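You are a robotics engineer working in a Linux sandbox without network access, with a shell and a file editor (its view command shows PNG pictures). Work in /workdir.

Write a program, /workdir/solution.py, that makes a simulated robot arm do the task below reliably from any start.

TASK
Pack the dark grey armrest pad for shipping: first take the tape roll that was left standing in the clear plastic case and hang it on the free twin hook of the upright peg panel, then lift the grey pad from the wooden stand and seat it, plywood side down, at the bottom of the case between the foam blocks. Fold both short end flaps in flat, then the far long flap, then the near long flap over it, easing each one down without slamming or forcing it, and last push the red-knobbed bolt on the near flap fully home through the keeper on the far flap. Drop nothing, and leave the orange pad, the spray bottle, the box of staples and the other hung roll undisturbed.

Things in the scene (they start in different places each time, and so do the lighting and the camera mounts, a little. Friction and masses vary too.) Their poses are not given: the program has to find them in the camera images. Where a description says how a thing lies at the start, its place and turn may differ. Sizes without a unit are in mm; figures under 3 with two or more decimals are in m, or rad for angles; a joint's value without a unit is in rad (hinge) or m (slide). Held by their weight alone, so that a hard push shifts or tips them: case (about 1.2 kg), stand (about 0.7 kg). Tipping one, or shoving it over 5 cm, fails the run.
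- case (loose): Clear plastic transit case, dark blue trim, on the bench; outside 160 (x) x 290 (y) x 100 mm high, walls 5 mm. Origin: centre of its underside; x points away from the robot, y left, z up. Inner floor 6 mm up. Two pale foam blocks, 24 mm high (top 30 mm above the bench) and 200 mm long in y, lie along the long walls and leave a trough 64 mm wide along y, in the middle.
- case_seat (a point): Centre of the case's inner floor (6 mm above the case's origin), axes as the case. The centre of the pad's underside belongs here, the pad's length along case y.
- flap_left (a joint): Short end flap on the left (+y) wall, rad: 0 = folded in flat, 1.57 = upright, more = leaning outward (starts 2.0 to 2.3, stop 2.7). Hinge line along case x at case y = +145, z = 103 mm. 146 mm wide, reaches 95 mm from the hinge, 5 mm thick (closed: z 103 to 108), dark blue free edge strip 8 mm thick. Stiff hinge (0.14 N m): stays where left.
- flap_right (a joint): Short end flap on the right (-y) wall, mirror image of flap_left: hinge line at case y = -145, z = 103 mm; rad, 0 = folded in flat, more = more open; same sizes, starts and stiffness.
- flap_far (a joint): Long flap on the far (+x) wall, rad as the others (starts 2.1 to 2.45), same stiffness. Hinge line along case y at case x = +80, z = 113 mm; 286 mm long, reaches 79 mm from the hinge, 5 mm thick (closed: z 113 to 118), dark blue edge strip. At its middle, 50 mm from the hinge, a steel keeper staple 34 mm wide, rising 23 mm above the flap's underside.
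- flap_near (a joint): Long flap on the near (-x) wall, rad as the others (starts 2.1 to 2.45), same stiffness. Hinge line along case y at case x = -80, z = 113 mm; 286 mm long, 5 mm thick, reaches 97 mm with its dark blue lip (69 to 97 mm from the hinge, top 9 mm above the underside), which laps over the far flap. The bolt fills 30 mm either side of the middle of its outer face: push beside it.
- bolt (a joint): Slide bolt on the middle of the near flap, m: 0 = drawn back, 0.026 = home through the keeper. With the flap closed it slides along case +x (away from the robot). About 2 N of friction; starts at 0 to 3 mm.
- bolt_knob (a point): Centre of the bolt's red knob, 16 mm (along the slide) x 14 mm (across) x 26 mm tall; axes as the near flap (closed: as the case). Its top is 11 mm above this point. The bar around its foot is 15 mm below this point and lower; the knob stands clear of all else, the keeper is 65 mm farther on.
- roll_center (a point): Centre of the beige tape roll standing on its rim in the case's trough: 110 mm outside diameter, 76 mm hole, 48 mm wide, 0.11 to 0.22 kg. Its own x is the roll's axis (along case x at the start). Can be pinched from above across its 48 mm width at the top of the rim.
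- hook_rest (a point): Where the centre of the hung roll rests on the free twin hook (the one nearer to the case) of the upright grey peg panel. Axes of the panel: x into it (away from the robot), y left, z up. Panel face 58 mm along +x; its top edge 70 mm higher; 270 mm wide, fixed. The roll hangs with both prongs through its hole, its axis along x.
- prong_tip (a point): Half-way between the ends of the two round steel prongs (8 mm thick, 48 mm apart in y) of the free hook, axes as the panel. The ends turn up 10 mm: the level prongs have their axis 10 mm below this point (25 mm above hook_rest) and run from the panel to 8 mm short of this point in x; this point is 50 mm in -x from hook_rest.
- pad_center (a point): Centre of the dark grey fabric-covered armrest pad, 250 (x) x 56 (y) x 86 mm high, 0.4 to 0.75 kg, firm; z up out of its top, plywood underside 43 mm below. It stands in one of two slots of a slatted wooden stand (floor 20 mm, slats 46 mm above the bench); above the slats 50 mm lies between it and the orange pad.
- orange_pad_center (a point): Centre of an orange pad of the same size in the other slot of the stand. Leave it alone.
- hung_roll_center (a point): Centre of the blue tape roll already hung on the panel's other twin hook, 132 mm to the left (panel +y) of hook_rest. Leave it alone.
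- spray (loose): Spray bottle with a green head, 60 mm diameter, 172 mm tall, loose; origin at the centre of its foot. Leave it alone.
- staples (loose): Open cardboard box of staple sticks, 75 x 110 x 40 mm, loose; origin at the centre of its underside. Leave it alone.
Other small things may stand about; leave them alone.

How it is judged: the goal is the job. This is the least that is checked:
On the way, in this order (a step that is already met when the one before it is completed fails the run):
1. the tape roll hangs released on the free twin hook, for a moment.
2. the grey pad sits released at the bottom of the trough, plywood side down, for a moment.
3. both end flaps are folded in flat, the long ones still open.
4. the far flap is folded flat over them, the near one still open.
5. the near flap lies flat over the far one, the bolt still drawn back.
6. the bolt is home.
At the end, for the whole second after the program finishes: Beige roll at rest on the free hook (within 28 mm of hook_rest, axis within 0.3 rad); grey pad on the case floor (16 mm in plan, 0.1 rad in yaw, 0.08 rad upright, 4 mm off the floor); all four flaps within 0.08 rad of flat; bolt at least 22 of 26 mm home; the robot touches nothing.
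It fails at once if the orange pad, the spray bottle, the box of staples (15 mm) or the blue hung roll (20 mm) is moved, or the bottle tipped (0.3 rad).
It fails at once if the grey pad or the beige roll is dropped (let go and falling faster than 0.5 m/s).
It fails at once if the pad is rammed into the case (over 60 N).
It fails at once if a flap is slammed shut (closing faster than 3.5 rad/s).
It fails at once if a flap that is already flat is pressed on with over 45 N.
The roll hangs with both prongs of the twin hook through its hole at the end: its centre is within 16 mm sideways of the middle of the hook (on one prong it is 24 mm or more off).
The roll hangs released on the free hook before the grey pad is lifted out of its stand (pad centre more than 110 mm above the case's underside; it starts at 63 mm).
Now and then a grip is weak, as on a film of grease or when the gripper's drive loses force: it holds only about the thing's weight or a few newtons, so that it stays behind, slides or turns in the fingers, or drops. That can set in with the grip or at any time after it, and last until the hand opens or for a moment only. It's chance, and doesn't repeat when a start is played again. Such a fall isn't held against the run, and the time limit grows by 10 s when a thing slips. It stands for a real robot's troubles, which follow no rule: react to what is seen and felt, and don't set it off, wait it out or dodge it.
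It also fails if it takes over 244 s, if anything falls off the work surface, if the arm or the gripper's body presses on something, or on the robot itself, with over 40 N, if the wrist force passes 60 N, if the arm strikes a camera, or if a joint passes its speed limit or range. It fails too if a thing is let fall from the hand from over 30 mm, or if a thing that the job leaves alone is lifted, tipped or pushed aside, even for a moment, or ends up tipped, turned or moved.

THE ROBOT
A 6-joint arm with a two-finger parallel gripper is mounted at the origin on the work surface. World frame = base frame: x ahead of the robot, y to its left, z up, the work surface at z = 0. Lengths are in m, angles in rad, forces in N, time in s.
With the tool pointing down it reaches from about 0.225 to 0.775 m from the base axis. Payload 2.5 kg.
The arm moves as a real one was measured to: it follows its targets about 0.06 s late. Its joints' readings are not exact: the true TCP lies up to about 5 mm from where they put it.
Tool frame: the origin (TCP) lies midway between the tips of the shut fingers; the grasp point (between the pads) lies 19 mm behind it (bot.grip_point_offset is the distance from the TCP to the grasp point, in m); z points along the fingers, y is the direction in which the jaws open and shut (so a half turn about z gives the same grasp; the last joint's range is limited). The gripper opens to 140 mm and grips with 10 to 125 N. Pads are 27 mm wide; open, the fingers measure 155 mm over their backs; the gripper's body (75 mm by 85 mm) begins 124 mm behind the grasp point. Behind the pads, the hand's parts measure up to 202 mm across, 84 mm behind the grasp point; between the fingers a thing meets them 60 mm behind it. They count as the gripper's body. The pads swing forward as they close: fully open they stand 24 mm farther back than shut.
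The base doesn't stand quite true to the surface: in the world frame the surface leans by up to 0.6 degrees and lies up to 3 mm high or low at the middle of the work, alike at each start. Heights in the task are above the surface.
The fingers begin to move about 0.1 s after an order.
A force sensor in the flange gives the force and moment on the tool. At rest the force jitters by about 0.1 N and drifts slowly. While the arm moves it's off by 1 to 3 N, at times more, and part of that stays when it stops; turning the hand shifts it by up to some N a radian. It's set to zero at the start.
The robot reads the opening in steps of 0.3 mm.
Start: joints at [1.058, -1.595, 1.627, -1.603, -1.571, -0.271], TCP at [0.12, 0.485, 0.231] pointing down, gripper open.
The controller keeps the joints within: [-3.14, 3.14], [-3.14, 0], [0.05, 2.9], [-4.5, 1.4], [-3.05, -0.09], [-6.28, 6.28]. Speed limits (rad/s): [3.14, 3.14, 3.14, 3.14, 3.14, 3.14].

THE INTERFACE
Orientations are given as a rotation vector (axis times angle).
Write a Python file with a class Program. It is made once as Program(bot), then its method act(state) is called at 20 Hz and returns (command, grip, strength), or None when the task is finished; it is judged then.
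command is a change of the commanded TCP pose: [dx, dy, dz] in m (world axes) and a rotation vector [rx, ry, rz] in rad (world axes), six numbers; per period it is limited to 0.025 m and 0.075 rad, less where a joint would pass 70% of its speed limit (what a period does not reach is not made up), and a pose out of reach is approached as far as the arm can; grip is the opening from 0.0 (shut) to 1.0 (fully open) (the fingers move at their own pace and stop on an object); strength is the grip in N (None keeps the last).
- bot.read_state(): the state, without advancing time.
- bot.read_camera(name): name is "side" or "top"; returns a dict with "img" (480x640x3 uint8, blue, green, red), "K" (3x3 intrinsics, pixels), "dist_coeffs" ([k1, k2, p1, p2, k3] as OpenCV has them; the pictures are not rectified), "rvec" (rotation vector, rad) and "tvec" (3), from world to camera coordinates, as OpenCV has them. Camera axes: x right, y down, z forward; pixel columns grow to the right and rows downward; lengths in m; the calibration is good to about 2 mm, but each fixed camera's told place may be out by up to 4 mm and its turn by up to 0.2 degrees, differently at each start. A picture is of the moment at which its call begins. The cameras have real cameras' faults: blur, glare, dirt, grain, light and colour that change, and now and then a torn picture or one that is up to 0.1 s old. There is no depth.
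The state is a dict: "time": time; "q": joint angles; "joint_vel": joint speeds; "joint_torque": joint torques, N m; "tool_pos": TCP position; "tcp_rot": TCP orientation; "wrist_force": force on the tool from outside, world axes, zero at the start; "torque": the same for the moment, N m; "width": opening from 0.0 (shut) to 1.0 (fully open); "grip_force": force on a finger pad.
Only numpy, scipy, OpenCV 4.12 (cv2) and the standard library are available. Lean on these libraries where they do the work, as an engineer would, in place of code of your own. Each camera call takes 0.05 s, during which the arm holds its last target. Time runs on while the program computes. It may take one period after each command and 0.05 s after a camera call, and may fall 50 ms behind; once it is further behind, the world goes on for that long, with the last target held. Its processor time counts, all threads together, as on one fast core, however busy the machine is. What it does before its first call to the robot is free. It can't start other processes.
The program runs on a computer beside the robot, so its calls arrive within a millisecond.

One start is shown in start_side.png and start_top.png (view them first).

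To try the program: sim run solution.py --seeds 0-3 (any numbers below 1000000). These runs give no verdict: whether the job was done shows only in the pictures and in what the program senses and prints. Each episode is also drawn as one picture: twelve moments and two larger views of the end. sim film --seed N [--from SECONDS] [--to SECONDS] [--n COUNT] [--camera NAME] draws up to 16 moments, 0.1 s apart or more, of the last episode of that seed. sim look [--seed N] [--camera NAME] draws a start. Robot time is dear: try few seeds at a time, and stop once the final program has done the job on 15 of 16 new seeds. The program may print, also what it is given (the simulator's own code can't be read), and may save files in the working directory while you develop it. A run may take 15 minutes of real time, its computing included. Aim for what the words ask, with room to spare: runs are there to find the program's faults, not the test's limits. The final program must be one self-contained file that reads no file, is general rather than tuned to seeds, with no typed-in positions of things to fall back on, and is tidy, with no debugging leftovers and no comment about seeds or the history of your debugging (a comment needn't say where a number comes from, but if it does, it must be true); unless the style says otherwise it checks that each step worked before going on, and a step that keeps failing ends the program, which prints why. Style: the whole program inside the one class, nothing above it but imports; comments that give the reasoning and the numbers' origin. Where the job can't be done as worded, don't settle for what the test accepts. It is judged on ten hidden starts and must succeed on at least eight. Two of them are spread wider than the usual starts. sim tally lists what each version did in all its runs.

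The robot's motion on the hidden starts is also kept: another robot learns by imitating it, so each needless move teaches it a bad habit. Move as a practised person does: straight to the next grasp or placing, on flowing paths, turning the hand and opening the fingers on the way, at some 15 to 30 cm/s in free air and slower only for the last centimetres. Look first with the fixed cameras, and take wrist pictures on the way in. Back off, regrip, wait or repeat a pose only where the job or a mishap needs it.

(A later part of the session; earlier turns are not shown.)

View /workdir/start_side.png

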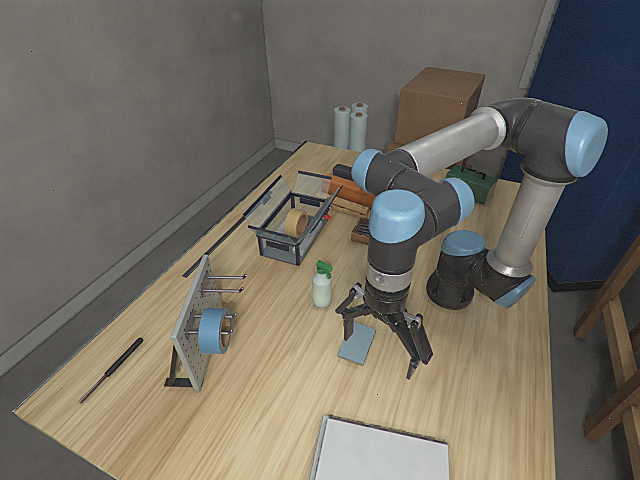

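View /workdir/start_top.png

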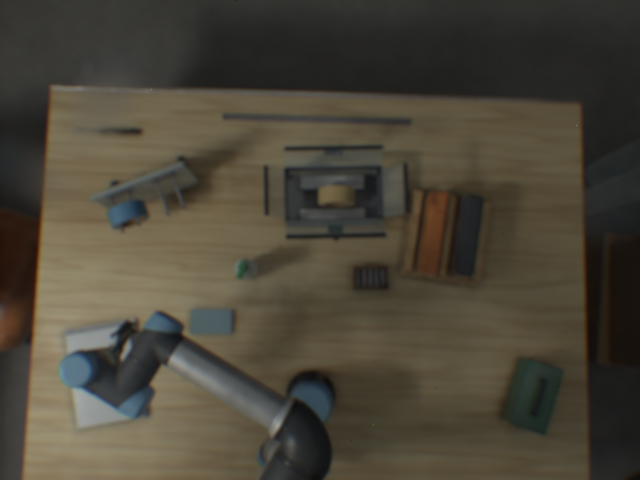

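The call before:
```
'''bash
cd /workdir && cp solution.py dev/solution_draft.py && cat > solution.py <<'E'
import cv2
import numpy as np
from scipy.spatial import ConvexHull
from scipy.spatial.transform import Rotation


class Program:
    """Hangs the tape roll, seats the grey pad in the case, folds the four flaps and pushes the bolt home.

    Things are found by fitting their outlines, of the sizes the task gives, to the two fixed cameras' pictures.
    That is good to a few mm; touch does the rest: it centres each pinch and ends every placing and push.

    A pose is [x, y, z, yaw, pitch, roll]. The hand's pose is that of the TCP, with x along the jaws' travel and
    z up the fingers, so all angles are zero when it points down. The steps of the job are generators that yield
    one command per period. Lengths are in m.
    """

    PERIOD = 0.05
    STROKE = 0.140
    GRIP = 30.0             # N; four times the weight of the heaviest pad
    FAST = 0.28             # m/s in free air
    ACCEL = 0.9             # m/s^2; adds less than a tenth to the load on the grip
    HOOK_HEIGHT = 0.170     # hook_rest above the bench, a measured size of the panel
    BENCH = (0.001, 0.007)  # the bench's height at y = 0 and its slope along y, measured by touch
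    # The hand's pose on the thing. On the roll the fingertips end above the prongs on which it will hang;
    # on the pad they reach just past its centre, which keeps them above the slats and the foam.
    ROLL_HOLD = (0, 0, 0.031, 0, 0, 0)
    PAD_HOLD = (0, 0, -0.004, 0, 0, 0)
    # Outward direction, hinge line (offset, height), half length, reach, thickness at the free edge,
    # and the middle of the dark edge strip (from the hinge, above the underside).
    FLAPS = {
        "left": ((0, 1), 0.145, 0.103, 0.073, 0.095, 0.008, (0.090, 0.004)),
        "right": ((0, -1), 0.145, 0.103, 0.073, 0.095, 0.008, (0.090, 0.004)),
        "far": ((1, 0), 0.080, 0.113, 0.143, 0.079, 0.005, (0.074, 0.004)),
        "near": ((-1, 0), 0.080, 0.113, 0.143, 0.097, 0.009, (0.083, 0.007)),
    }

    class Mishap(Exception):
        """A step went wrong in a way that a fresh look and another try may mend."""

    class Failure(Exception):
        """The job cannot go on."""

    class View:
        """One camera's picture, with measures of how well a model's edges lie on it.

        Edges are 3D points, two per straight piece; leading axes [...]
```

        board = np.mgrid[0.058:0.071:2j, -0.069:0.201:25j, 0:h + 0.07:22j].reshape(3, -1).T
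        prongs = self.lines(*[((-0.052, y, h + 0.032), (0.058, y, h + 0.025), 10) for y in (-0.026, 0.026, 0.108)])
        blue = np.concatenate([self.roll_shape * (k, 1, 1) + (0, 0.132, h) for k in (1, 0.3)])
        turn, z = np.mgrid[0:2 * np.pi:17j, 0:0.135:12j].reshape(2, -1)
        body = np.c_[self.bottle[:, :2].mean(axis=0) + 0.033 * np.c_[np.cos(turn), np.sin(turn)], z]
        return np.r_[self.place(self.panel_top, np.r_[board, prongs, blue]), self.bottle, body]

    def room(self, hand, opening, pts):
        """The least distance from the points to a hull around the hand: fingers, knuckles, body and wrist."""
        x, y, z = self.local(hand, pts).T
        shut, wide = np.array([(0.008, 0.016, 0.034, 0.064), (0.078, 0.086, 0.097, 0.101)])
        half_x = np.interp(z, (0, 0.06, 0.08, 0.125), shut + (wide - shut) * opening / self.STROKE)
        half_y = np.interp(z, (0.055, 0.065, 0.135, 0.145, 0.24, 0.26), (0.0135, 0.02, 0.02, 0.04, 0.04, 0.06))
        return np.linalg.norm(np.maximum(np.c_[abs(x) - half_x, abs(y) - half_y, -z], 0), axis=1).min()

    # ------------------------------------------------------------------ fitting

    @staticmethod
    def sweep(score, start, *ranges):
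        """The best of a grid about start; each range is (index, half width, step)."""
        steps = np.meshgrid(*[np.arange(-half, half + step / 2, step) for _, half, step in ranges])
        tries = np.tile(start, (steps[0].size, 1))
        for (index, _, _), values in zip(ranges, steps):
            tries[:, index] += values.ravel()
        return tries[np.argmax(score(tries))]

    def climb(self, score, start, spread, count=60, rounds=8):
        """Cross-entropy search. It scores a whole batch at a time and is not trapped by the pictures' grain."""
        best, spread = np.array(start, float), np.array(spread, float)
        for _ in range(rounds):
            tries = best + spread * self.rng.standard_normal((count, len(best)))
            elite = tries[np.argsort(-score(tries))[:count // 6]]
            spread = 0.7 * np.sqrt(((elite - best) ** 2).mean(axis=0)) + 0.15 * spread
            best = elite.mean(axis=0)
        return best

    def look(self, name, count=1):
        return self.View([self.bot.read_camera(name) for _ in range(count)])

    def plan_view(self, view, img, z):
        """The picture resampled on the bench grid, true to scale for things at height z."""
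        return view.at(cv2.blur(img, (3, 3)), self.plan + (0, 0, z))

    def match(self, plan, rects, yaw):
        """A plan view's response to a turned template of rectangles (x, y, length, width, weight)."""
        n = int(max(np.hypot(abs(r[0]) + r[2] / 2, abs(r[1]) + r[3] / 2) for r in rects) / self.cell) + 1
        x, y = np.mgrid[-n:n + 1, -n:n + 1] * self.cell
        u, v = x * np.cos(yaw) + y * np.sin(yaw), y * np.cos(yaw) - x * np.sin(yaw)
        kernel = 0
        for cx, cy, sx, sy, weight in rects:
            cover = np.clip(np.array([sx / 2 - abs(u - cx), sy / 2 - abs(v - cy)]) / self.cell + 0.5, 0, 1).prod(axis=0)
            kernel = kernel + weight * cover / cover.sum()
        return cv2.filter2D(plan, -1, kernel.astype(np.float32), borderType=cv2.BORDER_REPLICATE)

    def peak(self, maps, yaws, allowed):
        """The pose on the bench at which one of the maps, one per yaw, is highest."""
        maps = np.where(allowed, maps, -np.inf)
        k, i, j = np.unravel_index(maps.argmax(), maps.shape)
        spot = self.plan[i, j]
        return np.array([spot[0], spot[1], self.bench(spot), yaws[k], 0, 0])

    # ------------------------------------------------------------------ finding things

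    def case_score(self, view, poses):
        """The case is clear, so it is fitted by what each camera sees of its trim, foam, foot and long flaps' ends."""
        if view.overhead:
            trim = self.lines(((0.078, -0.14, 0.103), (0.078, 0.14, 0.103), 6),
                              *[((-0.07, y, 0.097), (0.07, y, 0.097), 3) for y in (-0.143, 0.143)])
            edges = self.lines(
                ((-0.032, -0.1, 0.03), (-0.032, 0.1, 0.03), 4),
                *[((a, y, 0.03), (b, y, 0.03), 1) for a, b in ((0.032, 0.07), (-0.032, -0.06)) for y in (-0.1, 0.1)],
                *[((i * 0.08, y, 0.113), (i * 0.125, y, 0.17), 1) for i in (-1, 1) for y in (-0.143, 0.143)])
        else:
            trim = self.lines(
                ((0.078, -0.14, 0.103), (0.078, 0.12, 0.103), 6), ((-0.07, -0.143, 0.097), (0.07, -0.143, 0.097), 3),
                *[((x, y, 0.005), (x, y, 0.09), 2) for x, y in ((0.077, -0.142), (0.077, 0.142), (-0.077, 0.142))])
            edges = self.lines(((-0.08, 0.145, 0), (0.08, 0.145, 0), 4), ((-0.08, -0.145, 0), (-0.08, 0.145, 0), 6))
        return view.dark(self.place(poses, trim)) + view.step(self.place(poses, edges))

    def flap_angle(self, name, low, *sights):
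        """The angle, from low up to the stop, that puts the edge strip on a dark line in each (view, case pose)."""
        angles = np.arange(low, 2.72, 0.015)
        return angles[np.argmax(sum(view.dark(self.place(case, self.strip(name, angles))) for view, case in sights))]

    def find_case(self, top, side):
        """The case's pose as each camera has it, and the flaps' angles."""
        # From above it is a bluish cross (the box and four flaps) with the beige roll in the middle.
        plan = np.clip(self.plan_view(top, top.blue, 0.1), -0.05, 0.5)
        cross = [(0, 0, 0.16, 0.29, 1.3), (0, 0, 0.048, 0.09, -0.4)]
        for i in (-1, 1):
            cross += [(0, i * 0.175, 0.146, 0.06, 0.2), (i * 0.11, 0, 0.05, 0.286, 0.2),
                      (i * 0.11, 0.175, 0.06, 0.06, -0.2), (i * 0.11, -0.175, 0.06, 0.06, -0.2)]
        case = self.peak([self.match(plan, cross, 0)], [0], self.work_area)
        # Its yaw is the one at which a few lines of a comb lie right along the long dark strips.
        comb = self.lines(*[((x, -0.12, 0.14), (x, 0.12, 0.14), 4) for x in np.arange(-0.19, 0.19, 0.004)])
        case = self.sweep(lambda p: (top.dark(self.place(p, comb).reshape(len(p), -1, 8, 3)) ** 4).sum(-1),
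                          case, (3, 0.6, 0.015))
        case = self.peak([self.match(plan, cross, case[3])], [case[3]], self.work_area)
        strips = np.concatenate([self.strip(name, np.arange(1.95, 2.5, 0.05)) for name in self.FLAPS])

        def with_best_flaps(poses):
            flaps = top.dark(self.place(poses, strips.reshape(-1, 3)).reshape(len(poses), 4, -1, 12, 3))
            return self.case_score(top, poses) + flaps.max(-1).sum(-1)

        def with_flaps(view, q):
            # q holds a pose and four angles. The side camera sees the near flap too nearly edge-on to use it.
            names = list(self.FLAPS)[:4 if view.overhead else 3]
            edges = np.concatenate([self.strip(name, q[:, 6 + k]) for k, name in enumerate(names)], axis=1)
            return self.case_score(view, q) + view.dark(self.place(q, edges))

        case = self.sweep(with_best_flaps, case, (0, 0.03, 0.003))
        case = self.sweep(with_best_flaps, case, (1, 0.03, 0.003))
        case = self.sweep(lambda p: self.case_score(top, p), case, (0, 0.012, 0.003), (1, 0.012, 0.003))
        spread = [0.002, 0.002, 0, 0.006, 0, 0] + [0.02] * 4
        above = np.r_[case, [self.flap_angle(name, 1.8, (top, case)) for name in self.FLAPS]]
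        above = self.climb(lambda q: with_flaps(top, q), above, spread)
        beside = self.sweep(lambda q: with_flaps(side, q), above, (0, 0.018, 0.003), (1, 0.021, 0.003))
        beside = self.climb(lambda q: with_flaps(side, q), beside, spread)
        return above[:6], beside[:6], dict(zip(self.FLAPS, above[6:]))

    def panel_score(self, view, poses):
        """The panel's frame stands on the bench under hook_rest. The board is centred between its two hooks."""
        h = self.HOOK_HEIGHT
        front, back, right, left, top = 0.058, 0.071, -0.069, 0.201, h + 0.07
        spans = [((x, right, top), (x, left, top), 6) for x in (front, back)]
        spans += [((front, right, 0), (front, right, top), 3)]
        if not view.overhead:
            spans += [((x, left, 0), (x, left, top), 4) for x in (front, back)]
        blue = self.outline(view, poses.mean(axis=0), self.roll_shape + (0, 0.132, h))
        prongs = self.lines(*[((-0.042, y, h + 0.025), (0.05, y, h + 0.025), 3) for y in (-0.024, 0.024)])
        return view.step(self.place(poses, np.r_[self.lines(*spans), blue])) + 2 * view.ridge(self.place(poses, prongs))

    def find_panel(self, top, side):
        """The panel's pose as each camera has it, starting from the one blue blob that both see at hook height."""
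        # Here the side camera's fits lie a steady 5 mm further right than they do at the case (measured).
        h, views = self.HOOK_HEIGHT, ((top, 0), (side, self.to_side - (0, 0.005, 0, 0, 0, 0)))
        blob = [(0, 0, 0.056, 0.08, 1), (0, 0, 0.15, 0.2, -1)]
        blobs = [self.match(self.plan_view(view, view.blue - view.red, h), blob, 0.25) for view in (top, side)]
        apart = np.linalg.norm(self.plan[..., :2] - self.case_top[:2], axis=-1) > 0.28
        roll = self.peak([np.prod(np.maximum(blobs, 0), axis=0)], [0.25], self.work_area & apart)

        def blue_rim(rolls):
            return sum(view.bluer(self.place(rolls + shift, self.outline(view, roll, self.roll_shape + (0, 0, h))))
                       for view, shift in views)

        def hooks(rolls):
            return np.c_[self.place(rolls, [(0, -0.132, 0)])[:, 0], rolls[:, 3:]]

        def whole(rolls):
            return sum(self.panel_score(view, hooks(rolls) + shift) for view, shift in views)

        roll = self.sweep(blue_rim, roll, (0, 0.02, 0.004), (1, 0.024, 0.004))
        roll = self.sweep(whole, roll, (3, 0.6, 0.02), (0, 0.005, 0.005))
        roll = self.sweep(whole, roll, (3, 0.04, 0.02), (0, 0.012, 0.003), (1, 0.008, 0.004))
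        fits = []
        for view, shift in views:
            pose = self.raised(hooks(roll[None])[0] + shift, self.bench(roll + (0, -0.132, 0, 0, 0, 0)))
            pose = self.sweep(lambda p: self.panel_score(view, p), pose, (0, 0.006, 0.002), (1, 0.009, 0.003))
            fits.append(self.climb(lambda p: self.panel_score(view, p), pose, [0.0015, 0.0015, 0, 0.012, 0, 0], 42))
        return fits

    def find_bottle(self, top):
        """Points on the top of the bottle's green head. It only matters if it stands near the case or the hook."""
        green = -2 * top.red - top.blue
        plan = self.match(self.plan_view(top, green, 0.165), [(0, 0, 0.02, 0.02, 1), (0, 0, 0.09, 0.09, -1)], 0)
        near = np.linalg.norm(self.plan[..., :2] - (self.case_top + self.panel_top)[:2] / 2, axis=-1) < 0.4
        x, y = np.mgrid[-0.045:0.046:0.003, -0.045:0.046:0.003].reshape(2, -1)
        pts = self.place(self.peak([plan], [0], near), np.c_[x, y, 0 * x + 0.165])
        level = top.at(green, pts)
        return pts[level > (level.max() + np.median(level)) / 2] + (0, 0, 0.007)

    def find_standing_roll(self, top):
        """The roll standing somewhere along the trough, and how well it fits there."""
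        def edges(p):
            middle = self.within(self.case_top, *p.mean(axis=0))
            return self.place(self.case_top, self.outline(top, middle, self.roll_shape) + p[:, None])

        p = self.sweep(lambda p: -top.bluer(edges(p)), np.array([0, 0, 0.061]), (1, 0.086, 0.002))
        p = self.climb(lambda p: top.step(edges(p)) - top.bluer(edges(p)), p, [0.002, 0.002, 0], 36, 6)
        return self.within(self.case_top, *p), -top.bluer(edges(p[None]))[0]

    def find_pad(self, top):
        """The grey pad in its stand, and how well it fits there: a grey bar with an orange one 106 mm beside it."""
        plan = self.plan_view(top, top.blue, 0.09)
        yaws, maps = np.arange(-1.025, 0.8, 0.125), []
        for yaw in yaws:
            bar = self.match(plan, [(0, 0, 0.25, 0.05, 1), (0, 0, 0.29, 0.11, -1)], yaw)
            beside = [cv2.warpAffine(bar, np.float32([[1, 0, d * np.cos(yaw)], [0, 1, -d * np.sin(yaw)]]),
                                     bar.shape[::-1]) for d in (-0.106 / self.cell, 0.106 / self.cell)]
            maps.append(np.minimum(bar, -np.min(beside, axis=0)))
        pad = self.peak(maps, yaws, self.work_area) + (0, 0, 0.063, np.pi / 2, 0, 0)
        above_slats = self.pad_shape.copy()
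        above_slats[:, 2] = above_slats[:, 2].clip(min=-0.017)

        def score(poses):
            return top.bluer(self.place(poses, self.outline(top, poses.mean(axis=0), above_slats)))

        pad = self.sweep(score, pad, (0, 0.015, 0.005), (1, 0.012, 0.004), (3, 0.12, 0.03))
        pad = self.climb(score, pad, [0.002, 0.002, 0, 0.012, 0, 0], 48)
        return pad, score(pad[None])[0]

    def survey(self):
        """Finds everything before the arm moves. Poses are kept as the top camera has them."""
        for _ in range(3):
            top, side = self.first_top, self.first_side = self.look("top", 3), self.look("side", 2)
            self.case_top, self.case_side, self.angles = self.find_case(top, side)
            self.to_side = (self.case_side - self.case_top) * (1, 1, 0, 0, 0, 0)
            # How far the top camera places things from where the arm meets them. The cameras err about equally,
            # so the first guess lies between them; the 6 mm is a measured steady offset.
            self.error = (0, 0.006, 0, 0, 0, 0) - 0.45 * self.to_side
            self.panel_top, self.panel_side = self.find_panel(top, side)
            self.bottle = self.find_bottle(top)
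            self.roll, self.roll_fit = self.find_standing_roll(top)
            self.pad, self.pad_fit = self.find_pad(top)
            # The limits are about two thirds of the least that true fits score.
            fits = {"case": self.case_score(side, self.case_side) / 90, "roll": self.roll_fit / 30,
                    "panel": self.panel_score(side, self.panel_side[None])[0] / 225, "grey pad": self.pad_fit / 48}
            if min(fits.values()) > 1:
                return
        raise self.Failure(f"the {min(fits, key=fits.get)} cannot be found in the pictures")

    @property
    def case(self):
        """Where the arm will meet the case."""
        return self.case_top - self.error

    @property
    def panel(self):
        """Where the arm will meet the panel. The side camera is nearer and sharper, so it gives the yaw."""
        return np.r_[(self.panel_top - self.error)[:3], self.panel_side[3:]]

    def sight_wrist(self):
        """A better `error`, from where the top camera sees the blue cap over the wrist while the hand points down."""
        top = self.look("top")
        # Measured in the pictures: the cap is 38 mm in radius and 383 mm above the TCP.
        cap = self.within(self.measured(), 0, 0, 0.383)
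        turn = self.lines((2 * np.pi, 0, 16))
        rim = 0.038 * np.c_[np.cos(turn), np.sin(turn), 0 * turn]

        def score(poses):
            (out, inside), length = top.across(top.colour, self.place(poses, rim), (1.0, -1.0))
            return (length * np.tanh((inside - out)[..., 1] / 0.3)).sum(-1)

        seen = self.sweep(score, cap + self.error, (0, 0.012, 0.003), (1, 0.012, 0.003))
        seen = self.climb(score, seen, [0.002, 0.002, 0, 0, 0, 0], 36, 6)
        news = seen - cap - self.error
        believable = score(seen[None])[0] > 25 and np.linalg.norm(news) < 0.014
        return self.error + 0.8 * news * believable

    def sight_carried(self, carry, shape, measure, goal, goal_side, swing):
        """How far the thing in the hand has slid, and swung about the jaws' axis, from its believed pose `carry`.

        The side camera sees it next to its goal, so that camera's own error drops out.
        """
        side = self.look("side")
        hand = self.chain(goal_side, self.inverse(goal), self.measured())

        def score(shifts):
            rot = (Rotation.from_euler("ZYX", hand[3:]) * Rotation.from_euler("ZYX", shifts[:, 3:])
                   * Rotation.from_euler("ZYX", carry[3:]))
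            poses = np.c_[self.place(hand, carry[:3] + shifts[:, :3]), rot.as_euler("ZYX")]
            # One view says little about depth, so shifts cost something; a slide down the fingers may be of any length.
            doubt = (np.maximum(shifts[:, :3] / (0.002, 0.003, 0.0025), (-np.inf, -np.inf, -2.8)) ** 2).sum(axis=1)
            return measure(side, self.place(poses, self.outline(side, poses.mean(axis=0), shape))) - 0.5 * doubt

        shift = np.array([0, 0, -0.015, 0, 0, 0])
        shift = self.sweep(score, shift, (0, 0.003, 0.003), (2, 0.024, 0.003), (5, swing, 0.07))
        shift = self.sweep(score, shift, (0, 0.004, 0.002), (1, 0.012, 0.002), (2, 0.004, 0.004))
        return self.climb(score, shift, [0.001, 0.0015, 0.0015, 0, 0, swing / 20], 48, 6)

    def roll_hangs(self, side):
        """Whether the side camera sees a roll's outline on the free hook that was not there at the start."""
        rest = self.within(self.panel_side, 0, 0, self.HOOK_HEIGHT)
        x, y = np.mgrid[-0.024:0.025:0.002, -0.008:0.009:0.002].reshape(2, -1)
        edges = self.place(rest, self.outline(side, rest, self.roll_shape) + np.c_[x, y, 0 * x][:, None])
        return (side.step(edges) - self.first_side.step(edges)).max() > 22

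    # ------------------------------------------------------------------ finding things again after a mishap

    def refind_case(self, top, side):
        """Follows the case if it was knocked, by matching its rim to the first picture, and re-reads the open flaps."""
        x, y = np.mgrid[-0.09:0.091:0.004, -0.156:0.157:0.004].reshape(2, -1)
        rim = np.c_[x, y, 0 * x + 0.1][(abs(x) > 0.066) | (abs(y) > 0.13)]
        first = self.first_top.at(self.first_top.light, self.place(self.first_case, rim))

        def likeness(poses):
            change = top.at(top.light, self.place(poses, rim)) - first
            return -np.sqrt(abs(change - np.median(change, axis=1, keepdims=True)) + 0.02).sum(axis=1)

        case = self.sweep(likeness, self.case_top, (0, 0.025, 0.005), (1, 0.025, 0.005), (3, 0.08, 0.04))
        moved = self.climb(likeness, case, [0.002, 0.002, 0, 0.015, 0, 0]) - self.case_top
        self.case_top, self.case_side = self.case_top + moved, self.case_side + moved
        for name, angle in self.angles.items():
            if angle:
                self.angles[name] = self.flap_angle(name, 0.1, (top, self.case_top), (side, self.case_side))

    def refind_roll(self, top, side):
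        """Returns True if the roll has come to hang on the hook; otherwise finds it and chooses how to take it."""
        if self.roll_hangs(side):
            return True
        roll, fit = self.find_standing_roll(top)
        if fit > 0.85 * self.roll_fit:
            self.roll, self.roll_grip = roll, (self.ROLL_HOLD, 0.048)
        else:
            self.roll, self.roll_grip = self.choose_grip(self.find_fallen_roll(top, side))
        return False

    def find_fallen_roll(self, top, side):
        """The pose of a roll that stands, leans or lies flat in the case or on the bench."""
        offset = abs(self.local(self.case_top, self.plan.reshape(-1, 3))).reshape(self.plan.shape)[..., :2]
        inside, outside = np.all(offset < (0.04, 0.1), axis=-1), np.any(offset > (0.13, 0.19), axis=-1)
        beige, at_first = (-cv2.blur(self.plan_view(view, view.blue, 0.07), (9, 9)) for view in (top, self.first_top))
        in_case = beige[inside].max() > (at_first[inside].max() + at_first[inside].min()) / 2
        views = ((top, self.first_top, 0), (side, self.first_side, self.to_side))
        if in_case:
            spot, floors = self.peak([beige], [0], inside), (0.012, 0.03)
        else:
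            # On the wood its colour is no help; it is where both pictures have changed, away from the arm.
            change = [self.plan_view(now, np.linalg.norm(now.colour - first.colour, axis=-1), 0.04).clip(max=0.25)
                      for now, first, _ in views]
            allowed = outside & self.work_area & (np.hypot(self.plan[..., 0], self.plan[..., 1]) > 0.42)
            spot, floors = self.peak([np.prod([cv2.blur(c, (11, 11)) for c in change], axis=0)], [0], allowed), (0,)
        turn = self.lines((0, 2 * np.pi, 12))

        def score(poses):
            total = 0
            for now, first, shift in views:
                # Its silhouette and the near mouth of its hole. Edges that were always on the bench hardly count.
                middle = poses.mean(axis=0) + shift
                face = 0.024 * np.sign(self.local(middle, now.eye)[0])
                hole = np.c_[face + 0 * turn, 0.038 * np.cos(turn), 0.038 * np.sin(turn)]
                edges = self.place(poses + shift, np.r_[self.outline(now, middle, self.roll_shape), hole])
                total = total + now.step(edges) - (0 if in_case else 0.7 * first.step(edges))
            return total

        def resting(tilt):
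            return 0.055 * abs(np.cos(tilt)) + 0.024 * abs(np.sin(tilt))

        starts = [spot + (0, 0, floor + resting(tilt), yaw, tilt, 0) for floor in floors
                  for tilt, n in ((0, 16), (0.4, 12), (0.8, 10), (1.2, 6), (1.56, 1))
                  for yaw in np.arange(n) * 2 * np.pi / n]
        rough = [self.sweep(score, start, (0, 0.025, 0.005), (1, 0.025, 0.005)) for start in starts]
        rough.sort(key=lambda pose: -score(pose[None])[0])
        fine = [self.climb(score, pose, [0.003, 0.003, 0.004, 0.12, 0.1, 0], 60, 10) for pose in rough[:5]]
        roll = max(fine, key=lambda pose: score(pose[None])[0])
        if score(roll[None])[0] < (120 if in_case else 60):
            raise self.Failure("the fallen roll cannot be found")
        # Heights from the two views read about 3 mm high; on the bench the tilt gives the height.
        return self.raised(roll, roll[2] - 0.003 if in_case else self.bench(roll) + resting(roll[4]))

    def choose_grip(self, roll):
        """The way to take a fallen roll that leaves most room and tilts the hand least.

        A roll that leans or lies flat is taken across its diameter, with the fingers at a slant to its axis;
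        the hand then keeps that slant, leaning back from the panel, to hang it.
        """
        grips = [(self.ROLL_HOLD, 0.048)]
        # Open that wide the fingertips stand some 14 mm short of the TCP; this puts them 8 mm past the roll's centre.
        grips += [((0.022 * np.sin(lean) - 0.004, 0, -0.022 * np.cos(lean), way * np.pi / 2, 0, -way * lean), 0.110)
                  for lean in (0.5, 0.75, 1.0) for way in (1, -1)]
        things = np.concatenate([self.surroundings()] + [self.flap_cloud(name) for name in self.FLAPS])
        best, best_merit = None, -np.inf
        for flip, spin in np.mgrid[0:2, 0:36].reshape(2, -1).T * (np.pi, np.pi / 18):
            pose = self.chain(roll, (0, 0, 0, flip, 0, spin))
            for hold, size in grips:
                hand = self.chain(pose, hold)
                tilt = np.arccos(min(self.axes(hand)[2, 2], 1))
                if tilt > 0.95 or abs(hand[4]) > 0.35:
                    continue
                back = self.backed_off(hand)
                wrists = [np.hypot(*self.within(p, 0, 0, 0.3)[:2]) for p in (hand, back)]
                if min(wrists) < 0.24 or max(wrists) > 0.76:
                    continue
                path = np.r_[np.linspace(hand, back, 6), np.linspace(back, self.raised(back, 0.3), 4)[1:]]
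                room = min(self.room(p, size + 0.024, things) for p in path)
                for p in path[2:]:
                    x, y, z = self.local(self.chain(p, self.inverse(hold)), things).T
                    room = min(room, np.maximum(abs(x) - 0.024, np.hypot(y, z) - 0.055).min() + 0.003)
                merit = min(room, 0.012) - 0.008 * tilt - 0.001 * abs(hand[3] - hold[3]) - 0.05 * size
                if room > 0.002 and merit > best_merit:
                    best, best_merit = (pose, (hold, size)), merit
        if best is None:
            raise self.Failure("the roll has fallen where the hand has no room to take it")
        return best

    def refind_pad(self, top, side):
        """Finds the pad upright in its slot or in the trough. Once toppled it cannot be righted with this hand."""
        pad, fit = self.find_pad(top)
        if fit > 0.85 * self.pad_fit and np.linalg.norm(pad[:2] - self.pad[:2]) < 0.04:
            self.pad = pad
            return False

        def dimming(view, first, case, x, y, z):
            pts = self.place(case, np.linspace((x, y, z), (x, 0.09, z), 12))
            return np.median(view.at(view.light, pts)) / np.median(first.at(first.light, pts))

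        # Upright in the trough, its top hides the pale foam from the side camera but not from the top camera.
        foam = min(dimming(top, self.first_top, self.case_top, x, -0.09, 0.03) for x in (-0.042, 0.058))
        if dimming(side, self.first_side, self.case_side, 0, 0, 0.09) > 0.6 or foam < 0.7:
            raise self.Failure("the grey pad has fallen over and cannot be taken up again")
        self.pad = self.within(self.case_top, 0, 0, 0.049)
        return False

    # ------------------------------------------------------------------ motion and touch

    def measured(self):
        angles = (Rotation.from_rotvec(self.state["tcp_rot"]) * self.down.inv()).as_euler("ZYX")
        return np.r_[self.state["tool_pos"], angles]

    def width(self):
        return self.state["width"] * self.STROKE

    def side_force(self):
        """The force across the fingertips, from its moment on the sensor 0.24 m above: far steadier than the force."""
        return np.cross(self.axes(self.target)[2], self.state["torque"]) / 0.24

    def tick(self, pose):
        turn = Rotation.from_euler("ZYX", pose[3:]) * Rotation.from_euler("ZYX", self.target[3:]).inv()
        command = np.r_[pose[:3] - self.target[:3], turn.as_rotvec()]
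        self.target = np.array(pose)
        yield command, self.opening / self.STROKE, self.GRIP

    def hold(self, seconds):
        for _ in range(round(seconds / self.PERIOD)):
            yield from self.tick(self.target)

    def schedule(self, stops):
        """The pose and the leg's number for each period of one flowing move, from rest to rest.

        A stop is (pose, speed on the way to it, distance before and after it over which its corner is rounded).
        """
        poses = np.array([self.target] + [stop[0] for stop in stops])
        # A radian counts as 0.22 m, which keeps a turn at full speed under the limit of 0.075 rad a period.
        scale = np.array([1, 1, 1, 0.22, 0.22, 0.22])
        legs = np.linalg.norm(np.diff(poses, axis=0) * scale, axis=1) + 1e-9
        path, caps, index, used = [poses[0]], [0], [0], 0.0
        for k, (_, speed, blend) in enumerate(stops):
            left = len(stops) - 1 - k
            cut = min(blend, legs[k] - used, legs[k + 1] / min(left, 2)) if left else 0
            corner = poses[k + 1]
            enter = corner + (poses[k] - corner) * cut / legs[k]
            parts = [(np.linspace(path[-1], enter, int((legs[k] - used - cut) / 0.001) + 2)[1:], speed)]
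            if cut > 0:
                leave = corner + (poses[k + 2] - corner) * cut / legs[k + 1]
                t = np.linspace(0, 1, int(cut / 0.0005) + 3)[1:, None]
                curve = (1 - t) ** 2 * enter + 2 * t * (1 - t) * corner + t ** 2 * leave
                parts.append((curve, max(speed, stops[k + 1][1])))
            for pts, cap in parts:
                path.extend(pts)
                caps.extend([cap] * len(pts))
                index.extend([k] * len(pts))
            used = cut
        keep = np.r_[True, np.linalg.norm(np.diff(path, axis=0), axis=1) > 1e-6]
        path, caps, index = (np.array(a)[keep] for a in (path, caps, index))
        if len(path) < 3:
            return poses[-1:], [len(stops) - 1]
        # The speed is capped by each leg and by each bend, then by what can be gained and shed along the way.
        steps = np.diff(path, axis=0) * scale
        ds = np.linalg.norm(steps, axis=1)
        bend = np.linalg.norm(np.diff(steps / ds[:, None], axis=0), axis=1) / ((ds[1:] + ds[:-1]) / 2)
        v2 = np.r_[0, np.minimum(caps[1:-1] ** 2, self.ACCEL / (bend + 1e-9)), 0]
        gain = 2 * self.ACCEL * np.r_[0, np.cumsum(ds)]
        v2 = np.minimum(np.minimum.accumulate(v2 - gain) + gain, np.minimum.accumulate((v2 + gain)[::-1])[::-1] - gain)
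        v = np.sqrt(np.maximum(v2, 0))
        times = np.r_[0, np.cumsum(2 * ds / (v[1:] + v[:-1]))]
        ticks = np.linspace(0, times[-1], int(np.ceil(times[-1] / self.PERIOD)) + 1)[1:]
        return (np.transpose([np.interp(ticks, times, column) for column in path.T]),
                index[np.searchsorted(times, ticks).clip(max=len(index) - 1)])

    def move(self, *stops, until=None):
        """Moves through the stops. Returns True if until(leg) ended the move early."""
        for pose, leg in zip(*self.schedule(stops)):
            if self.holding and self.width() < self.holding - 0.009:
                self.holding, step = None, pose - self.target
                for share in (0.75, 0.5, 0.25):
                    yield from self.tick(self.target + share * step)
                raise self.Mishap("it slipped out of the fingers")
            struck = np.linalg.norm(self.state["wrist_force"]) > 35
            if (until and until(leg)) or struck:
                # The arm lags and is stiff: the target goes back to where the hand is, or the force would go on rising.
                yield from self.tick(np.r_[self.state["tool_pos"], self.target[3:]])
                if not until:
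                    raise self.Failure("the hand ran into something")
                return True
            yield from self.tick(pose)
        return False

    def feel(self, up=np.inf, aside=np.inf, from_leg=0):
        """A test for move: has the upward or the side force risen so far? Comparing with the last 0.4 s ignores drift.

        The rise is left in `felt`: side force by the moment (x, y), force (z, x, y), moment about the vertical.
        """
        recent = []

        def touched(leg):
            fx, fy, fz = self.state["wrist_force"]
            now = np.r_[self.side_force()[:2], fz, fx, fy, self.state["torque"][2]]
            if len(recent) > 2 and leg >= from_leg:
                self.felt = now - np.median(recent[-8:], axis=0)
                if self.felt[2] > up or np.hypot(*self.felt[:2]) > aside:
                    return True
            recent.append(now)
            return False
        return touched

    def opens(self, opening, watch):
        """Wraps a test for move so that the fingers are set on the way, once the first leg has taken them clear."""
        def test(leg):
            if leg > 0:
                self.opening = opening
            return watch(leg)
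        return test

    def backed_off(self, hand):
        """The hand drawn back along its fingers, far enough to rise straight up from there."""
        return self.within(hand, 0, 0, np.clip(0.2 - hand[2], 0.01, 0.16))

    def way_up(self, hand, z):
        """The poses by which the hand rises to height z; a tilted hand first draws back along its fingers."""
        back = self.backed_off(hand)
        return [back] * bool(np.linalg.norm(back[:2] - hand[:2]) > 0.003) + [self.raised(back, max(z, back[2] + 0.02))]

    def reach_down(self, lead, grip, opening, depth):
        """Brings the open fingers around a thing; slowly over the last `depth`, where they might land on it."""
        above, *back = self.way_up(grip, 0.255)[::-1]
        stops = lead + [(above, self.FAST, 0.085)] + [(pose, 0.22, 0.03) for pose in back]
        stops += [(self.within(grip, 0, 0, depth), 0.22, 0), (grip, 0.07, 0)]
        if (yield from self.move(*stops, until=self.opens(opening, self.feel(up=8.0, from_leg=len(stops) - 2)))):
            raise self.Mishap("a finger came down on something")

    def pinch(self, size):
        """Closes on a thing of known width. When one finger touches first, the hand steps over to centre on it."""
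        jaw, opening = self.axes(self.target)[0], self.opening
        rest, limit, goal = self.side_force(), 0.35, self.target[:3] @ jaw
        for _ in range(60):
            self.opening = max(self.opening - 0.0035, 0)
            push, gap = (self.side_force() - rest) @ jaw, self.width() - size
            if abs(push) > limit and gap > 0.002:
                goal, limit = self.state["tool_pos"] @ jaw + np.sign(push) * (gap + 0.001) / 2, 1.5
            step = np.clip(goal - self.target[:3] @ jaw, -0.002, 0.002)
            if gap < 0.001 and abs(step) < 1e-6:
                break
            yield from self.tick(self.target + np.r_[step * jaw, 0, 0, 0])
        self.opening = 0
        yield from self.hold(0.1)
        if abs(self.width() - size) > 0.006:
            yield from self.release(opening)
            raise self.Mishap("the fingers did not close on it")
        self.holding = size

    def release(self, opening):
        self.holding, self.opening = None, opening
        for _ in range(20):
            yield from self.hold(self.PERIOD)
            if self.width() > opening - 0.008:
                break

    # ------------------------------------------------------------------ the job

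    def run(self):
        self.target = self.measured()
        self.survey()
        self.first_case = self.case_top
        yield from self.insist("Hanging the roll", self.hang_roll, self.refind_roll)
        yield from self.insist("Seating the pad", self.pack_pad, self.refind_pad)
        for name in ("right", "left", "far", "near"):
            yield from self.insist(f"Folding the {name} flap", lambda: self.fold(name))
        yield from self.insist("Pushing the bolt home", self.shoot_bolt)
        print("Packed.")

    def insist(self, what, step, refind=None):
        """Does a step. After a mishap the arm draws in, out of the cameras' way, looks again and tries again."""
        for tries_left in (3, 2, 1, 0):
            try:
                return (yield from step())
            except self.Mishap as why:
                print(f"{what}: {why}.")
            lookout = np.r_[0.27 * self.target[:2] / np.hypot(*self.target[:2]), 0.3, self.target[3], 0, 0]
            stops = [(pose, 0.22, 0.05) for pose in self.way_up(self.target, 0.29)]
            yield from self.move(*stops, (lookout, self.FAST, 0))
            if not tries_left:
                raise self.Failure(f"{what.lower()} keeps failing")
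            top, side = self.look("top", 3), self.look("side", 2)
            self.refind_case(top, side)
            if refind and refind(top, side):
                return

    def plan_threading(self):
        """The roll's poses, in the panel's frame, from in front of the prongs to just above its rest.

        Usually it goes on upright, with the prongs' tips near the middle of its hole. If the bottle stands in the
        way, the roll comes in higher with its bottom tipped back, and swings upright as it goes on.
        """
        h = self.HOOK_HEIGHT
        bottle = self.local(self.panel_top, self.bottle) - (0, 0, h)
        bottle = bottle[ConvexHull(bottle[:, :2]).vertices]
        bottle = np.r_[bottle, bottle - (0, 0, 0.012)]
        prong = [(-0.05, 0.035)] + [(x, 0.025) for x in np.arange(-0.042, 0.03, 0.01)]
        prongs = np.array([(x, y, z) for y in (-0.024, 0.024) for x, z in prong])
        # A path is five heights above hook_rest and five pitches, at these distances; it is checked in between too.
        knots = np.array([-0.092, -0.07, -0.048, -0.026, -0.003])
        xs = np.linspace(knots[0], knots[-1], 17)
        between = np.array([np.interp(xs, knots, row) for row in np.eye(5)])

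        def gap(paths, pts):
            # The roll's wall is a 48 x 17 mm rectangle turned about the axis at a radius of 46.5 mm.
            z, pitch = (paths[:, :5] @ between)[..., None], (paths[:, 5:] @ between)[..., None]
            dx, dz = pts[:, 0] - xs[:, None], pts[:, 2] - z
            along = abs(dx * np.cos(pitch) - dz * np.sin(pitch)) - 0.024
            radial = abs(np.hypot(pts[:, 1], dx * np.sin(pitch) + dz * np.cos(pitch)) - 0.0465) - 0.0085
            outside = np.hypot(np.maximum(along, 0), np.maximum(radial, 0))
            return (outside + np.minimum(np.maximum(along, radial), 0)).min(axis=-1)

        def score(paths):
            # Keep clear of both, on a smooth path, without leaning the hand far over the panel.
            risk = np.exp((0.004 - gap(paths, prongs)) / 0.003) + np.exp((0.002 - gap(paths, bottle)) / 0.003)
            z, pitch = paths[:, :5], paths[:, 5:]
            kinks = (100 * np.diff(z, 2) ** 2 + 0.3 * np.diff(pitch, 2) ** 2).sum(axis=1)
            lean = (0.1 * pitch ** 2 + 50 * np.maximum(pitch - 0.55, 0) ** 2).sum(axis=1)
            return -np.log(risk.mean(axis=1)) - kinks - lean

        path = np.r_[0.032, 0.032, 0.031, 0.03, 0.026, np.zeros(5)]
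        if gap(path[None], bottle).min() < 0.012:
            tipped = np.r_[0.085, 0.06, 0.04, 0.03, 0.026, 0.5, 0.5, 0.35, 0.15, 0]
            path = self.climb(score, tipped, [0.006] * 4 + [0.003] + [0.1] * 4 + [0], 90, 14)
        return [np.array([x, 0, h + z, 0, pitch, 0]) for x, z, pitch in zip(knots, path[:5], path[5:])]

    def hang_roll(self):
        thread = self.plan_threading()
        hold, size = self.roll_grip
        grip = self.chain(self.roll - self.error, hold)
        # The hand rises on the way, to pass over the panel (0.24 m tall).
        lead = [(self.raised(0.7 * self.target + 0.3 * grip, 0.27), self.FAST, 0.1)]
        x, y, z = self.local(self.panel_top, self.flap_cloud("left")).T
        if np.any((abs(x + 0.046) < 0.08) & (np.hypot(y, np.minimum(z - self.HOOK_HEIGHT, 0)) < 0.065)):
            lead = yield from self.stand_up("left", lead + [(self.raised(self.case, 0.26), self.FAST, 0.08)])
        yield from self.reach_down(lead, grip, min(size + 0.03, 0.134), 0.03 if size < 0.1 else 0.06)
        yield from self.pinch(size)
        # The cap and the centred pinch both tell the top camera's error, which holds at the nearby hook too.
        if hold is self.ROLL_HOLD and self.axes(self.target)[2, 2] > 0.99:
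            self.error = self.sight_wrist()
            off_centre = self.local(self.target, (self.roll - self.error)[:3])[0]
            self.error[:2] += 0.6 * off_centre * self.axes(self.target)[0, :2]
        carry = self.chain(self.inverse(self.target), self.roll - self.error) * (0, 1, 1, 1, 1, 1)
        hung, aside = np.array([-0.003, 0, self.HOOK_HEIGHT, 0, 0, 0]), np.zeros(6)

        def hand(roll):
            return self.chain(self.panel, roll + aside, self.inverse(carry))

        # At this height the roll's bottom passes over the open flaps and the bottle.
        before, z = hand(thread[0]), 0.28 + hold[2]
        yield from self.move(*[(pose, self.FAST, 0.09 if pose[2] >= z else 0.02) for pose in self.way_up(self.target, z)],
                             (self.raised(before, max(z, before[2] + 0.04)), self.FAST, 0.06), (before, 0.15, 0))
        for _ in range(4):
            yield from self.hold(0.05)
            shift = self.sight_carried(carry, self.roll_shape, self.View.step, self.panel, self.panel_side,
                                       0 if size < 0.1 else 0.21)
            carry = np.r_[carry[:3] + shift[:3], self.chain(shift, carry)[3:]]
            stops = [(hand(p), 0.08, 0.012) for p in [0.7 * thread[0] + 0.3 * thread[1]] + thread[1:]]
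            stops += [(hand(hung + (0, 0, dz, 0, 0, 0)), speed, 0) for dz, speed in ((0.007, 0.05), (-0.008, 0.02))]
            snag, landing = self.feel(aside=4.0), self.feel(up=2.5, from_leg=len(thread))
            touched = yield from self.move(*stops, until=lambda leg: snag(leg) or landing(leg))
            # Only with both prongs through its hole does the roll land at the height of hook_rest.
            roll = self.chain(self.inverse(self.panel), self.measured(), carry)
            if roll[0] > hung[0] - 0.004 and (not touched or abs(roll[2] - hung[2]) < 0.008):
                if touched or self.roll_hangs(self.look("side")):
                    yield from self.release(size + (0.02 if size < 0.1 else 0.012))
                    if not self.roll_hangs(self.look("side")):
                        raise self.Mishap("it is not to be seen on the hook")
                    return
            print("Hanging the roll: it met the hook in the wrong place.")
            if touched:
                # A prong's tip on the roll's face twists the hand towards the side on which it has caught.
                aside[1] += 0.003 * np.sign(self.felt[:3] @ self.axes(self.panel)[1] + self.felt[5] / 0.03)
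            way_back = [p for p in thread[:0:-1] if p[0] < roll[0] + 0.003] + thread[:1]
            yield from self.move(*[(hand(p), 0.08, 0.012) for p in way_back])
        raise self.Failure("the roll will not go on the hook")

    def pack_pad(self):
        lead = [(self.raised(self.target, 0.29), 0.2, 0.04)]
        x, y, z = self.local(self.pad, self.flap_cloud("right")).T
        in_stand = np.linalg.norm(self.pad[:2] - self.case_top[:2]) > 0.05
        # The right flap may lean over the pad, or over the space that the hand needs beside the pad's middle.
        if in_stand and np.any((z > 0.07) & (abs(x) < np.where(abs(y) < 0.05, 0.09, 0.04)) & (abs(y) < 0.137)):
            lead = yield from self.stand_up("right", lead)
        # Open 86 mm, each finger has 15 mm of play and as much again to the orange pad or the case's wall.
        yield from self.reach_down(lead, self.chain(self.pad - self.error, self.PAD_HOLD), 0.086, 0.048)
        yield from self.pinch(0.056)
        carry = self.chain(self.inverse(self.target), self.pad - self.sight_wrist()) * (0, 1, 1, 1, 1, 1)

        def hand(height, x=0.0):
            return self.chain(self.within(self.case, x, 0, 0.049 + height), self.inverse(carry))

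        # At 0.28 m the pad's underside passes 4 cm over the open flaps.
        over = [(self.raised(self.target, 0.28), self.FAST, 0.07), (self.raised(hand(0), 0.28), self.FAST, 0.04)]
        for stops in (over if in_stand else [], [], []):
            # Just over the rim, the side camera checks that it still sits in the hand as it was taken.
            yield from self.move(*stops, (hand(0.14), 0.2, 0))
            yield from self.hold(0.05)
            shift = self.sight_carried(carry, self.pad_shape, self.View.darker, self.case, self.case_side, 0.49)
            if np.any(abs(shift[[1, 2, 5]]) > (0.006, 0.006, 0.08)):
                print("Seating the pad: it has moved in the fingers.")
                carry[1:] += shift[1:]
            if (yield from self.lower_pad(hand)):
                yield from self.release(0.076)
                return
            print("Seating the pad: it met something on the way down.")
        raise self.Failure("the pad will not go into the case")

    def lower_pad(self, hand):
        """Lowers the pad until it lands. Returns True if that is on the floor, False if it is well above the foam."""
        stops, offsets, x = [(hand(0.115), 0.15, 0.02), (hand(0.031), 0.15, 0)], [], 0.0
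        for tried in range(7):
            # Slow where it might land: on the foam, 24 mm up, and on the floor.
            stops += [(hand(0.019, x), 0.03, 0), (hand(0.006, x), 0.06, 0), (hand(-0.012, x), 0.018, 0)]
            if not (yield from self.move(*stops, until=self.feel(up=4.0))):
                yield from self.release(0.076)
                raise self.Mishap("it slid in the fingers and was not felt to land")
            height = self.measured()[2] - hand(0)[2]
            if not 0.011 < height < 0.045:
                return height <= 0.011
            print("Seating the pad: it stands on the foam.")
            if not tried:
                # The moment that the side force does not account for tells on which edge it stands.
                way = np.sign((0.29 * self.felt[3:5] - 0.24 * self.felt[:2]) @ self.axes(self.case)[0, :2])
                offsets = way * np.array([0.004, -0.004, 0.008, -0.008, 0.012, -0.012, 0])
            x, stops = offsets[tried], []
            step_aside = (self.within(self.target, 0, 0, 0.004), 0.03, 0), (hand(height + 0.004, x), 0.03, 0)
            if (yield from self.move(*step_aside, until=self.feel(aside=4.0, from_leg=1))):
                # The foam is beside it, not under it: it has slid down in the fingers and is in the trough already.
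                yield from self.move((hand(height + 0.004), 0.03, 0), (hand(height - 0.01), 0.018, 0),
                                     until=self.feel(up=4.0, from_leg=1))
                return True
        raise self.Failure("the pad will not go between the foam blocks")

    def stand_up(self, name, lead):
        """Pushes an end flap that leans into the way nearly upright. Returns the first leg of the next move."""
        yield from self.fold(name, 1.68, lead)
        away = self.within(self.target, 0, 0.01 * self.FLAPS[name][0][1], 0)
        return [(self.raised(away, 0.24), 0.15, 0.02)]

    def fold(self, name, end=0.0, lead=None):
        """Pushes a flap in with the shut fingers, along its arc, and presses it flat unless `end` is another angle."""
        (ox, oy), _, height, _, reach, thick, _ = self.FLAPS[name]
        start, out = self.angles[name], np.array([ox, oy, 0.0])
        finger = 0.0135 if oy else 0.007        # half the fingertips' size in the direction of the push

        def hand(p):
            # Towards the end of its reach the hand points a little outward, which brings the wrist nearer.
            p = self.place(self.case, p)
            return np.r_[p, self.case[3], -np.clip((np.hypot(p[0], p[1]) - 0.75) * 2.2, 0, 0.3), 0]

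        def contact(angle, side):
            # While the flap leans out its edge rides on the fingers' side; then their tips bear on its face.
            if angle > np.pi / 2:
                lap = 0.015 + 0.022 * (angle - np.pi / 2)
                return self.flap_point(name, angle, reach, thick, side) + out * finger - (0, 0, lap)
            face = 0.009 if name == "near" else 0.005
            return self.flap_point(name, angle, reach - 0.026 + 0.007 * angle, face, side) + out * finger

        def room(side):
            return self.room(self.within(self.case_top, *(contact(start, side) + 0.018 * out)), 0, things)

        # Long flaps are pushed beside the bolt and the keeper, end flaps in the middle, if there is room outside.
        things = self.surroundings()
        if not end:
            roll = np.r_[self.roll_shape, self.roll_shape * (0.3, 1, 1)] + (-0.003, 0, self.HOOK_HEIGHT)
            things = np.r_[things, self.place(self.panel_top, roll)]
        side = max((0, -0.03, 0.03, -0.058, 0.058) if oy else (0.058, -0.058), key=lambda s: min(room(s), 0.012))
        outside = contact(start, side) + (out + (0, 0, max(np.cos(start), 0))) * (0.018 if room(side) > 0.006 else 0.011)
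        over = np.r_[outside[:2], height + reach * np.sin(start) + 0.028]
        stops = lead or [(self.raised(self.target, max(self.target[2], 0.17)), 0.22, 0.04)]
        stops = stops + [(hand(over - 0.07 * out), self.FAST, 0.04), (hand(over), self.FAST, 0.022),
                         (hand(outside - (0, 0, 0.004)), 0.15, 0.008)]
        arc = len(stops)
        # 0.1 m/s turns a flap at under 2 rad/s; the last 0.09 rad are taken at a crawl, until it is felt to land.
        stops += [(hand(contact(angle, side)), 0.1, 0.01) for angle in np.linspace(start, max(end, 0.09), 16)]
        if not end:
            stops += [(hand(contact(0, side) - (0, 0, 0.008)), 0.015, 0)]
        landing = self.feel(up=4.0, from_leg=arc + 15)

        def watch(leg):
            # The hinge needs about 2 N. Before the push there should be no force at all.
            return landing(leg) or (leg >= arc - 2 and np.linalg.norm(self.side_force()) > (3 if leg < arc else 12))

        touched = yield from self.move(*stops, until=self.opens(0, watch))
        # 5 mm at the fingertips is about 0.08 rad of the flap.
        above = (self.local(self.case, self.measured()[:3]) - contact(end, side))[2]
        if touched if end else not (touched and -0.0065 < above < 0.005):
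            raise self.Mishap("the fingers did not meet it where they should")
        self.angles[name] = end

    def shoot_bolt(self):
        """From the near flap's last press, goes round behind the knob and pushes it until the bolt stops."""
        if self.knob_met:
            # The bolt jammed last time, as it does on the keeper if the flap is not quite down.
            self.angles["near"] = 0.2
            yield from self.fold("near")
        ahead, rest, drag = self.axes(self.case)[0], [], []

        def stops_sliding(leg):
            push = -self.side_force() @ ahead
            if leg < 3:
                rest[:] = [push]
            elif push - rest[0] > 0.8:
                drag.append(push)
                self.knob_met.append(self.local(self.case, self.state["tool_pos"])[0])
            return len(drag) > 3 and push > np.median(drag) + 1.8

        # Measured in the case's frame: the fingertips meet the knob at x = -0.049 and it is home at -0.024.
        # At z = 0.138 they bear on its middle and pass 12 mm over the bar.
        side = self.local(self.case, self.target[:3])[1]
        path = [((-0.03, side, 0.145), 0.15, 0.015), ((-0.068, 0.7 * side, 0.138), 0.15, 0.015),
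                ((-0.068, 0, 0.138), 0.15, 0.012), ((-0.056, 0, 0.138), 0.04, 0),
                ((-0.031, 0, 0.138), 0.035, 0), ((-0.012, 0, 0.138), 0.02, 0)]
        stopped = yield from self.move(*[(self.within(self.case, *p), speed, blend) for p, speed, blend in path],
                                       until=stops_sliding)
        yield from self.move((self.within(self.target, -0.012, 0, 0.004), 0.1, 0.008),
                             (self.within(self.target, -0.02, 0, 0.08), 0.2, 0))
        if not drag:
            raise self.Failure("the fingers did not meet the bolt's knob")
        # The bolt has 23 to 26 mm to go; the first 1 to 2 mm pass before the touch is felt.
        if not stopped or np.ptp(self.knob_met) < 0.020:
            raise self.Mishap("it stopped short of home")
E
awk 'length>120{print FILENAME": "FNR": "length}' solution.py; wc -l solution.py
cd dev && python3 - <<'E'
s=open('off.py').read()
s=s.replace("import importlib, solution, time","""import importlib, solution, time
_i=solution.Program.View.__init__
def _init(s,shots):
    _i(s,shots); s.raw=np.mean([k['img'] for k in shots],0,dtype=np.float32)
solution.Program.View.__init__=_init""")
s=s.replace("    top,side=p.View(g('later'","    p.to_side=(p.case_side-p.case_top)*(1,1,0,0,0,0); p.first_case=p.case_top; p.roll_fit=p.find_standing_roll(p.first_top)[1]; p.pad_fit=p.find_pad(p.first_top)[1]\n    top,side=p.View(g('later'")
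open('off.py','w').write(s)
E
cat > t28.py <<'E'
from off import *
for k in ROLLS+PADS:
    r,p,top,side,lost=setup(k); a=dict(p.angles); p.refind_case(top,side)
    print(k,'moved',((p.case_top-p.first_case)[[0,1,3]]*1000).round(1),np.round([p.angles[n]-a[n] for n in a],2),end=' ')
    t=time.process_time()
    try:
        if k in ROLLS:
            print('fit %.0f/%.0f'%(p.find_standing_roll(top)[1],p.roll_fit),end=' ')
            p.refind_roll(top,side); print('hold',np.round(p.roll_grip[0],2),'hand',p.chain(p.roll,p.roll_grip[0]),end=' ')
        else:
            print('fit %.0f/%.0f'%(p.find_pad(top)[1],p.pad_fit),end=' ')
            p.refind_pad(top,side); print(p.pad,end=' ')
    except p.Failure as e: print('FAIL',e,end=' ')
    print('%.1f s'%(time.process_time()-t))
E
python3 t28.py
```

```text
solution.py: 884: 122
solution.py: 1002: 121
1056 solution.py
084331_790 moved [-0.1  0.1 -0.2] [ 0.01  0.   -0.    0.01] fit 66/67 hold [0.   0.   0.03 0.   0.   0.  ] hand [ 0.61  -0.069  0.093 -0.043  0.     0.   ] 0.1 s
084331_002 moved [-0.   0.2  0.3] [ 0.   -0.   -0.    0.03] fit 34/57 hold [ 0.01  0.   -0.01  1.57  0.   -1.  ] hand [ 0.594 -0.004  0.042  1.347  0.    -0.043] 1.4 s
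084331_750 moved [ 0.9  0.1 -4.8] [0.19 0.   0.   0.08] fit 42/60 hold [ 0.01  0.   -0.02 -1.57  0.    0.75] hand [ 0.588 -0.088  0.043  1.42   0.     0.035] 1.4 s
084331_424 moved [-0.9  0.1  1.8] [-0.01 -0.    0.03  0.01] fit -1/60 hold [ 0.01  0.   -0.02  1.57  0.   -0.5 ] hand [ 0.494  0.437  0.04   1.234  0.    -0.521] 1.4 s
084426_004 moved [-0.1  0.1 -0.3] [-0.04  0.01 -0.    0.01] fit -0/62 FAIL the roll has fallen where the hand has no room to take it 1.7 s
084427_001 moved [-0.1  0.  -0.4] [-0.02 -0.01 -0.01  0.02] fit 5/61 hold [ 0.01  0.   -0.02  1.57  0.   -0.75] hand [ 0.607  0.352  0.02  -1.544  0.     0.877] 1.9 s
084430_731 moved [ 0.8 -0.   0.9] [ 0.14  0.   -0.01  0.04] fit 31/63 hold [ 0.01  0.   -0.01  1.57  0.   -1.  ] hand [0.634 0.086 0.038 1.753 0.    0.093] 1.3 s
084431_000 moved [ 0.1  0.1 -0.6] [-0.01  0.   -0.01  0.02] fit 4/55 hold [ 0.01  0.   -0.02  1.57  0.   -0.75] hand [ 0.562  0.424  0.017 -1.131  0.002  0.818] 1.5 s
085052_307 moved [ 0.1 -0.1 -0.3] [-0.03  0.01 -0.01  0.  ] fit 66/66 hold [0.   0.   0.03 0.   0.   0.  ] hand [ 0.618 -0.048  0.093 -0.058  0.     0.   ] 0.1 s
085052_844 moved [ 0.3 -0.2 -0.3] [-0.04 -0.   -0.    0.03] fit 77/103 FAIL the grey pad has fallen over and cannot be taken up again 0.3 s
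085052_800 moved [ 1.9  0.8 -0.6] [-0.03  0.02 -0.07  0.07] fit 77/93 FAIL the grey pad has fallen over and cannot be taken up again 0.4 s
085052_821 moved [ 5.3  8.1 25.7] [-0.01 -0.01  0.01 -0.  ] fit 37/115 [0.607 0.048 0.05  0.11  0.    0.   ] 0.5 s
085157_874 moved [  3.    3.5 -12.4] [-0.04  0.28  0.02  0.02] fit 29/113 FAIL the grey pad has fallen over and cannot be taken up again 0.5 s
085201_825 moved [ -3.5   3.2 -17.6] [-0.02  0.    0.01  0.02] fit 30/83 FAIL the grey pad has fallen over and cannot be taken up again 0.3 s
085205_821 moved [-0.2  0.2 -0.7] [ 0.   -0.    0.    0.01] fit 114/116 [ 0.423 -0.509  0.06   1.524  0.     0.   ] 0.3 s
084725_710 moved [-1.8 -1.7 -6.8] [ 0.05 -0.03  0.05 -0.01] fit 100/92 [ 0.49  -0.476  0.061  1.368  0.     0.   ] 0.3 s
```

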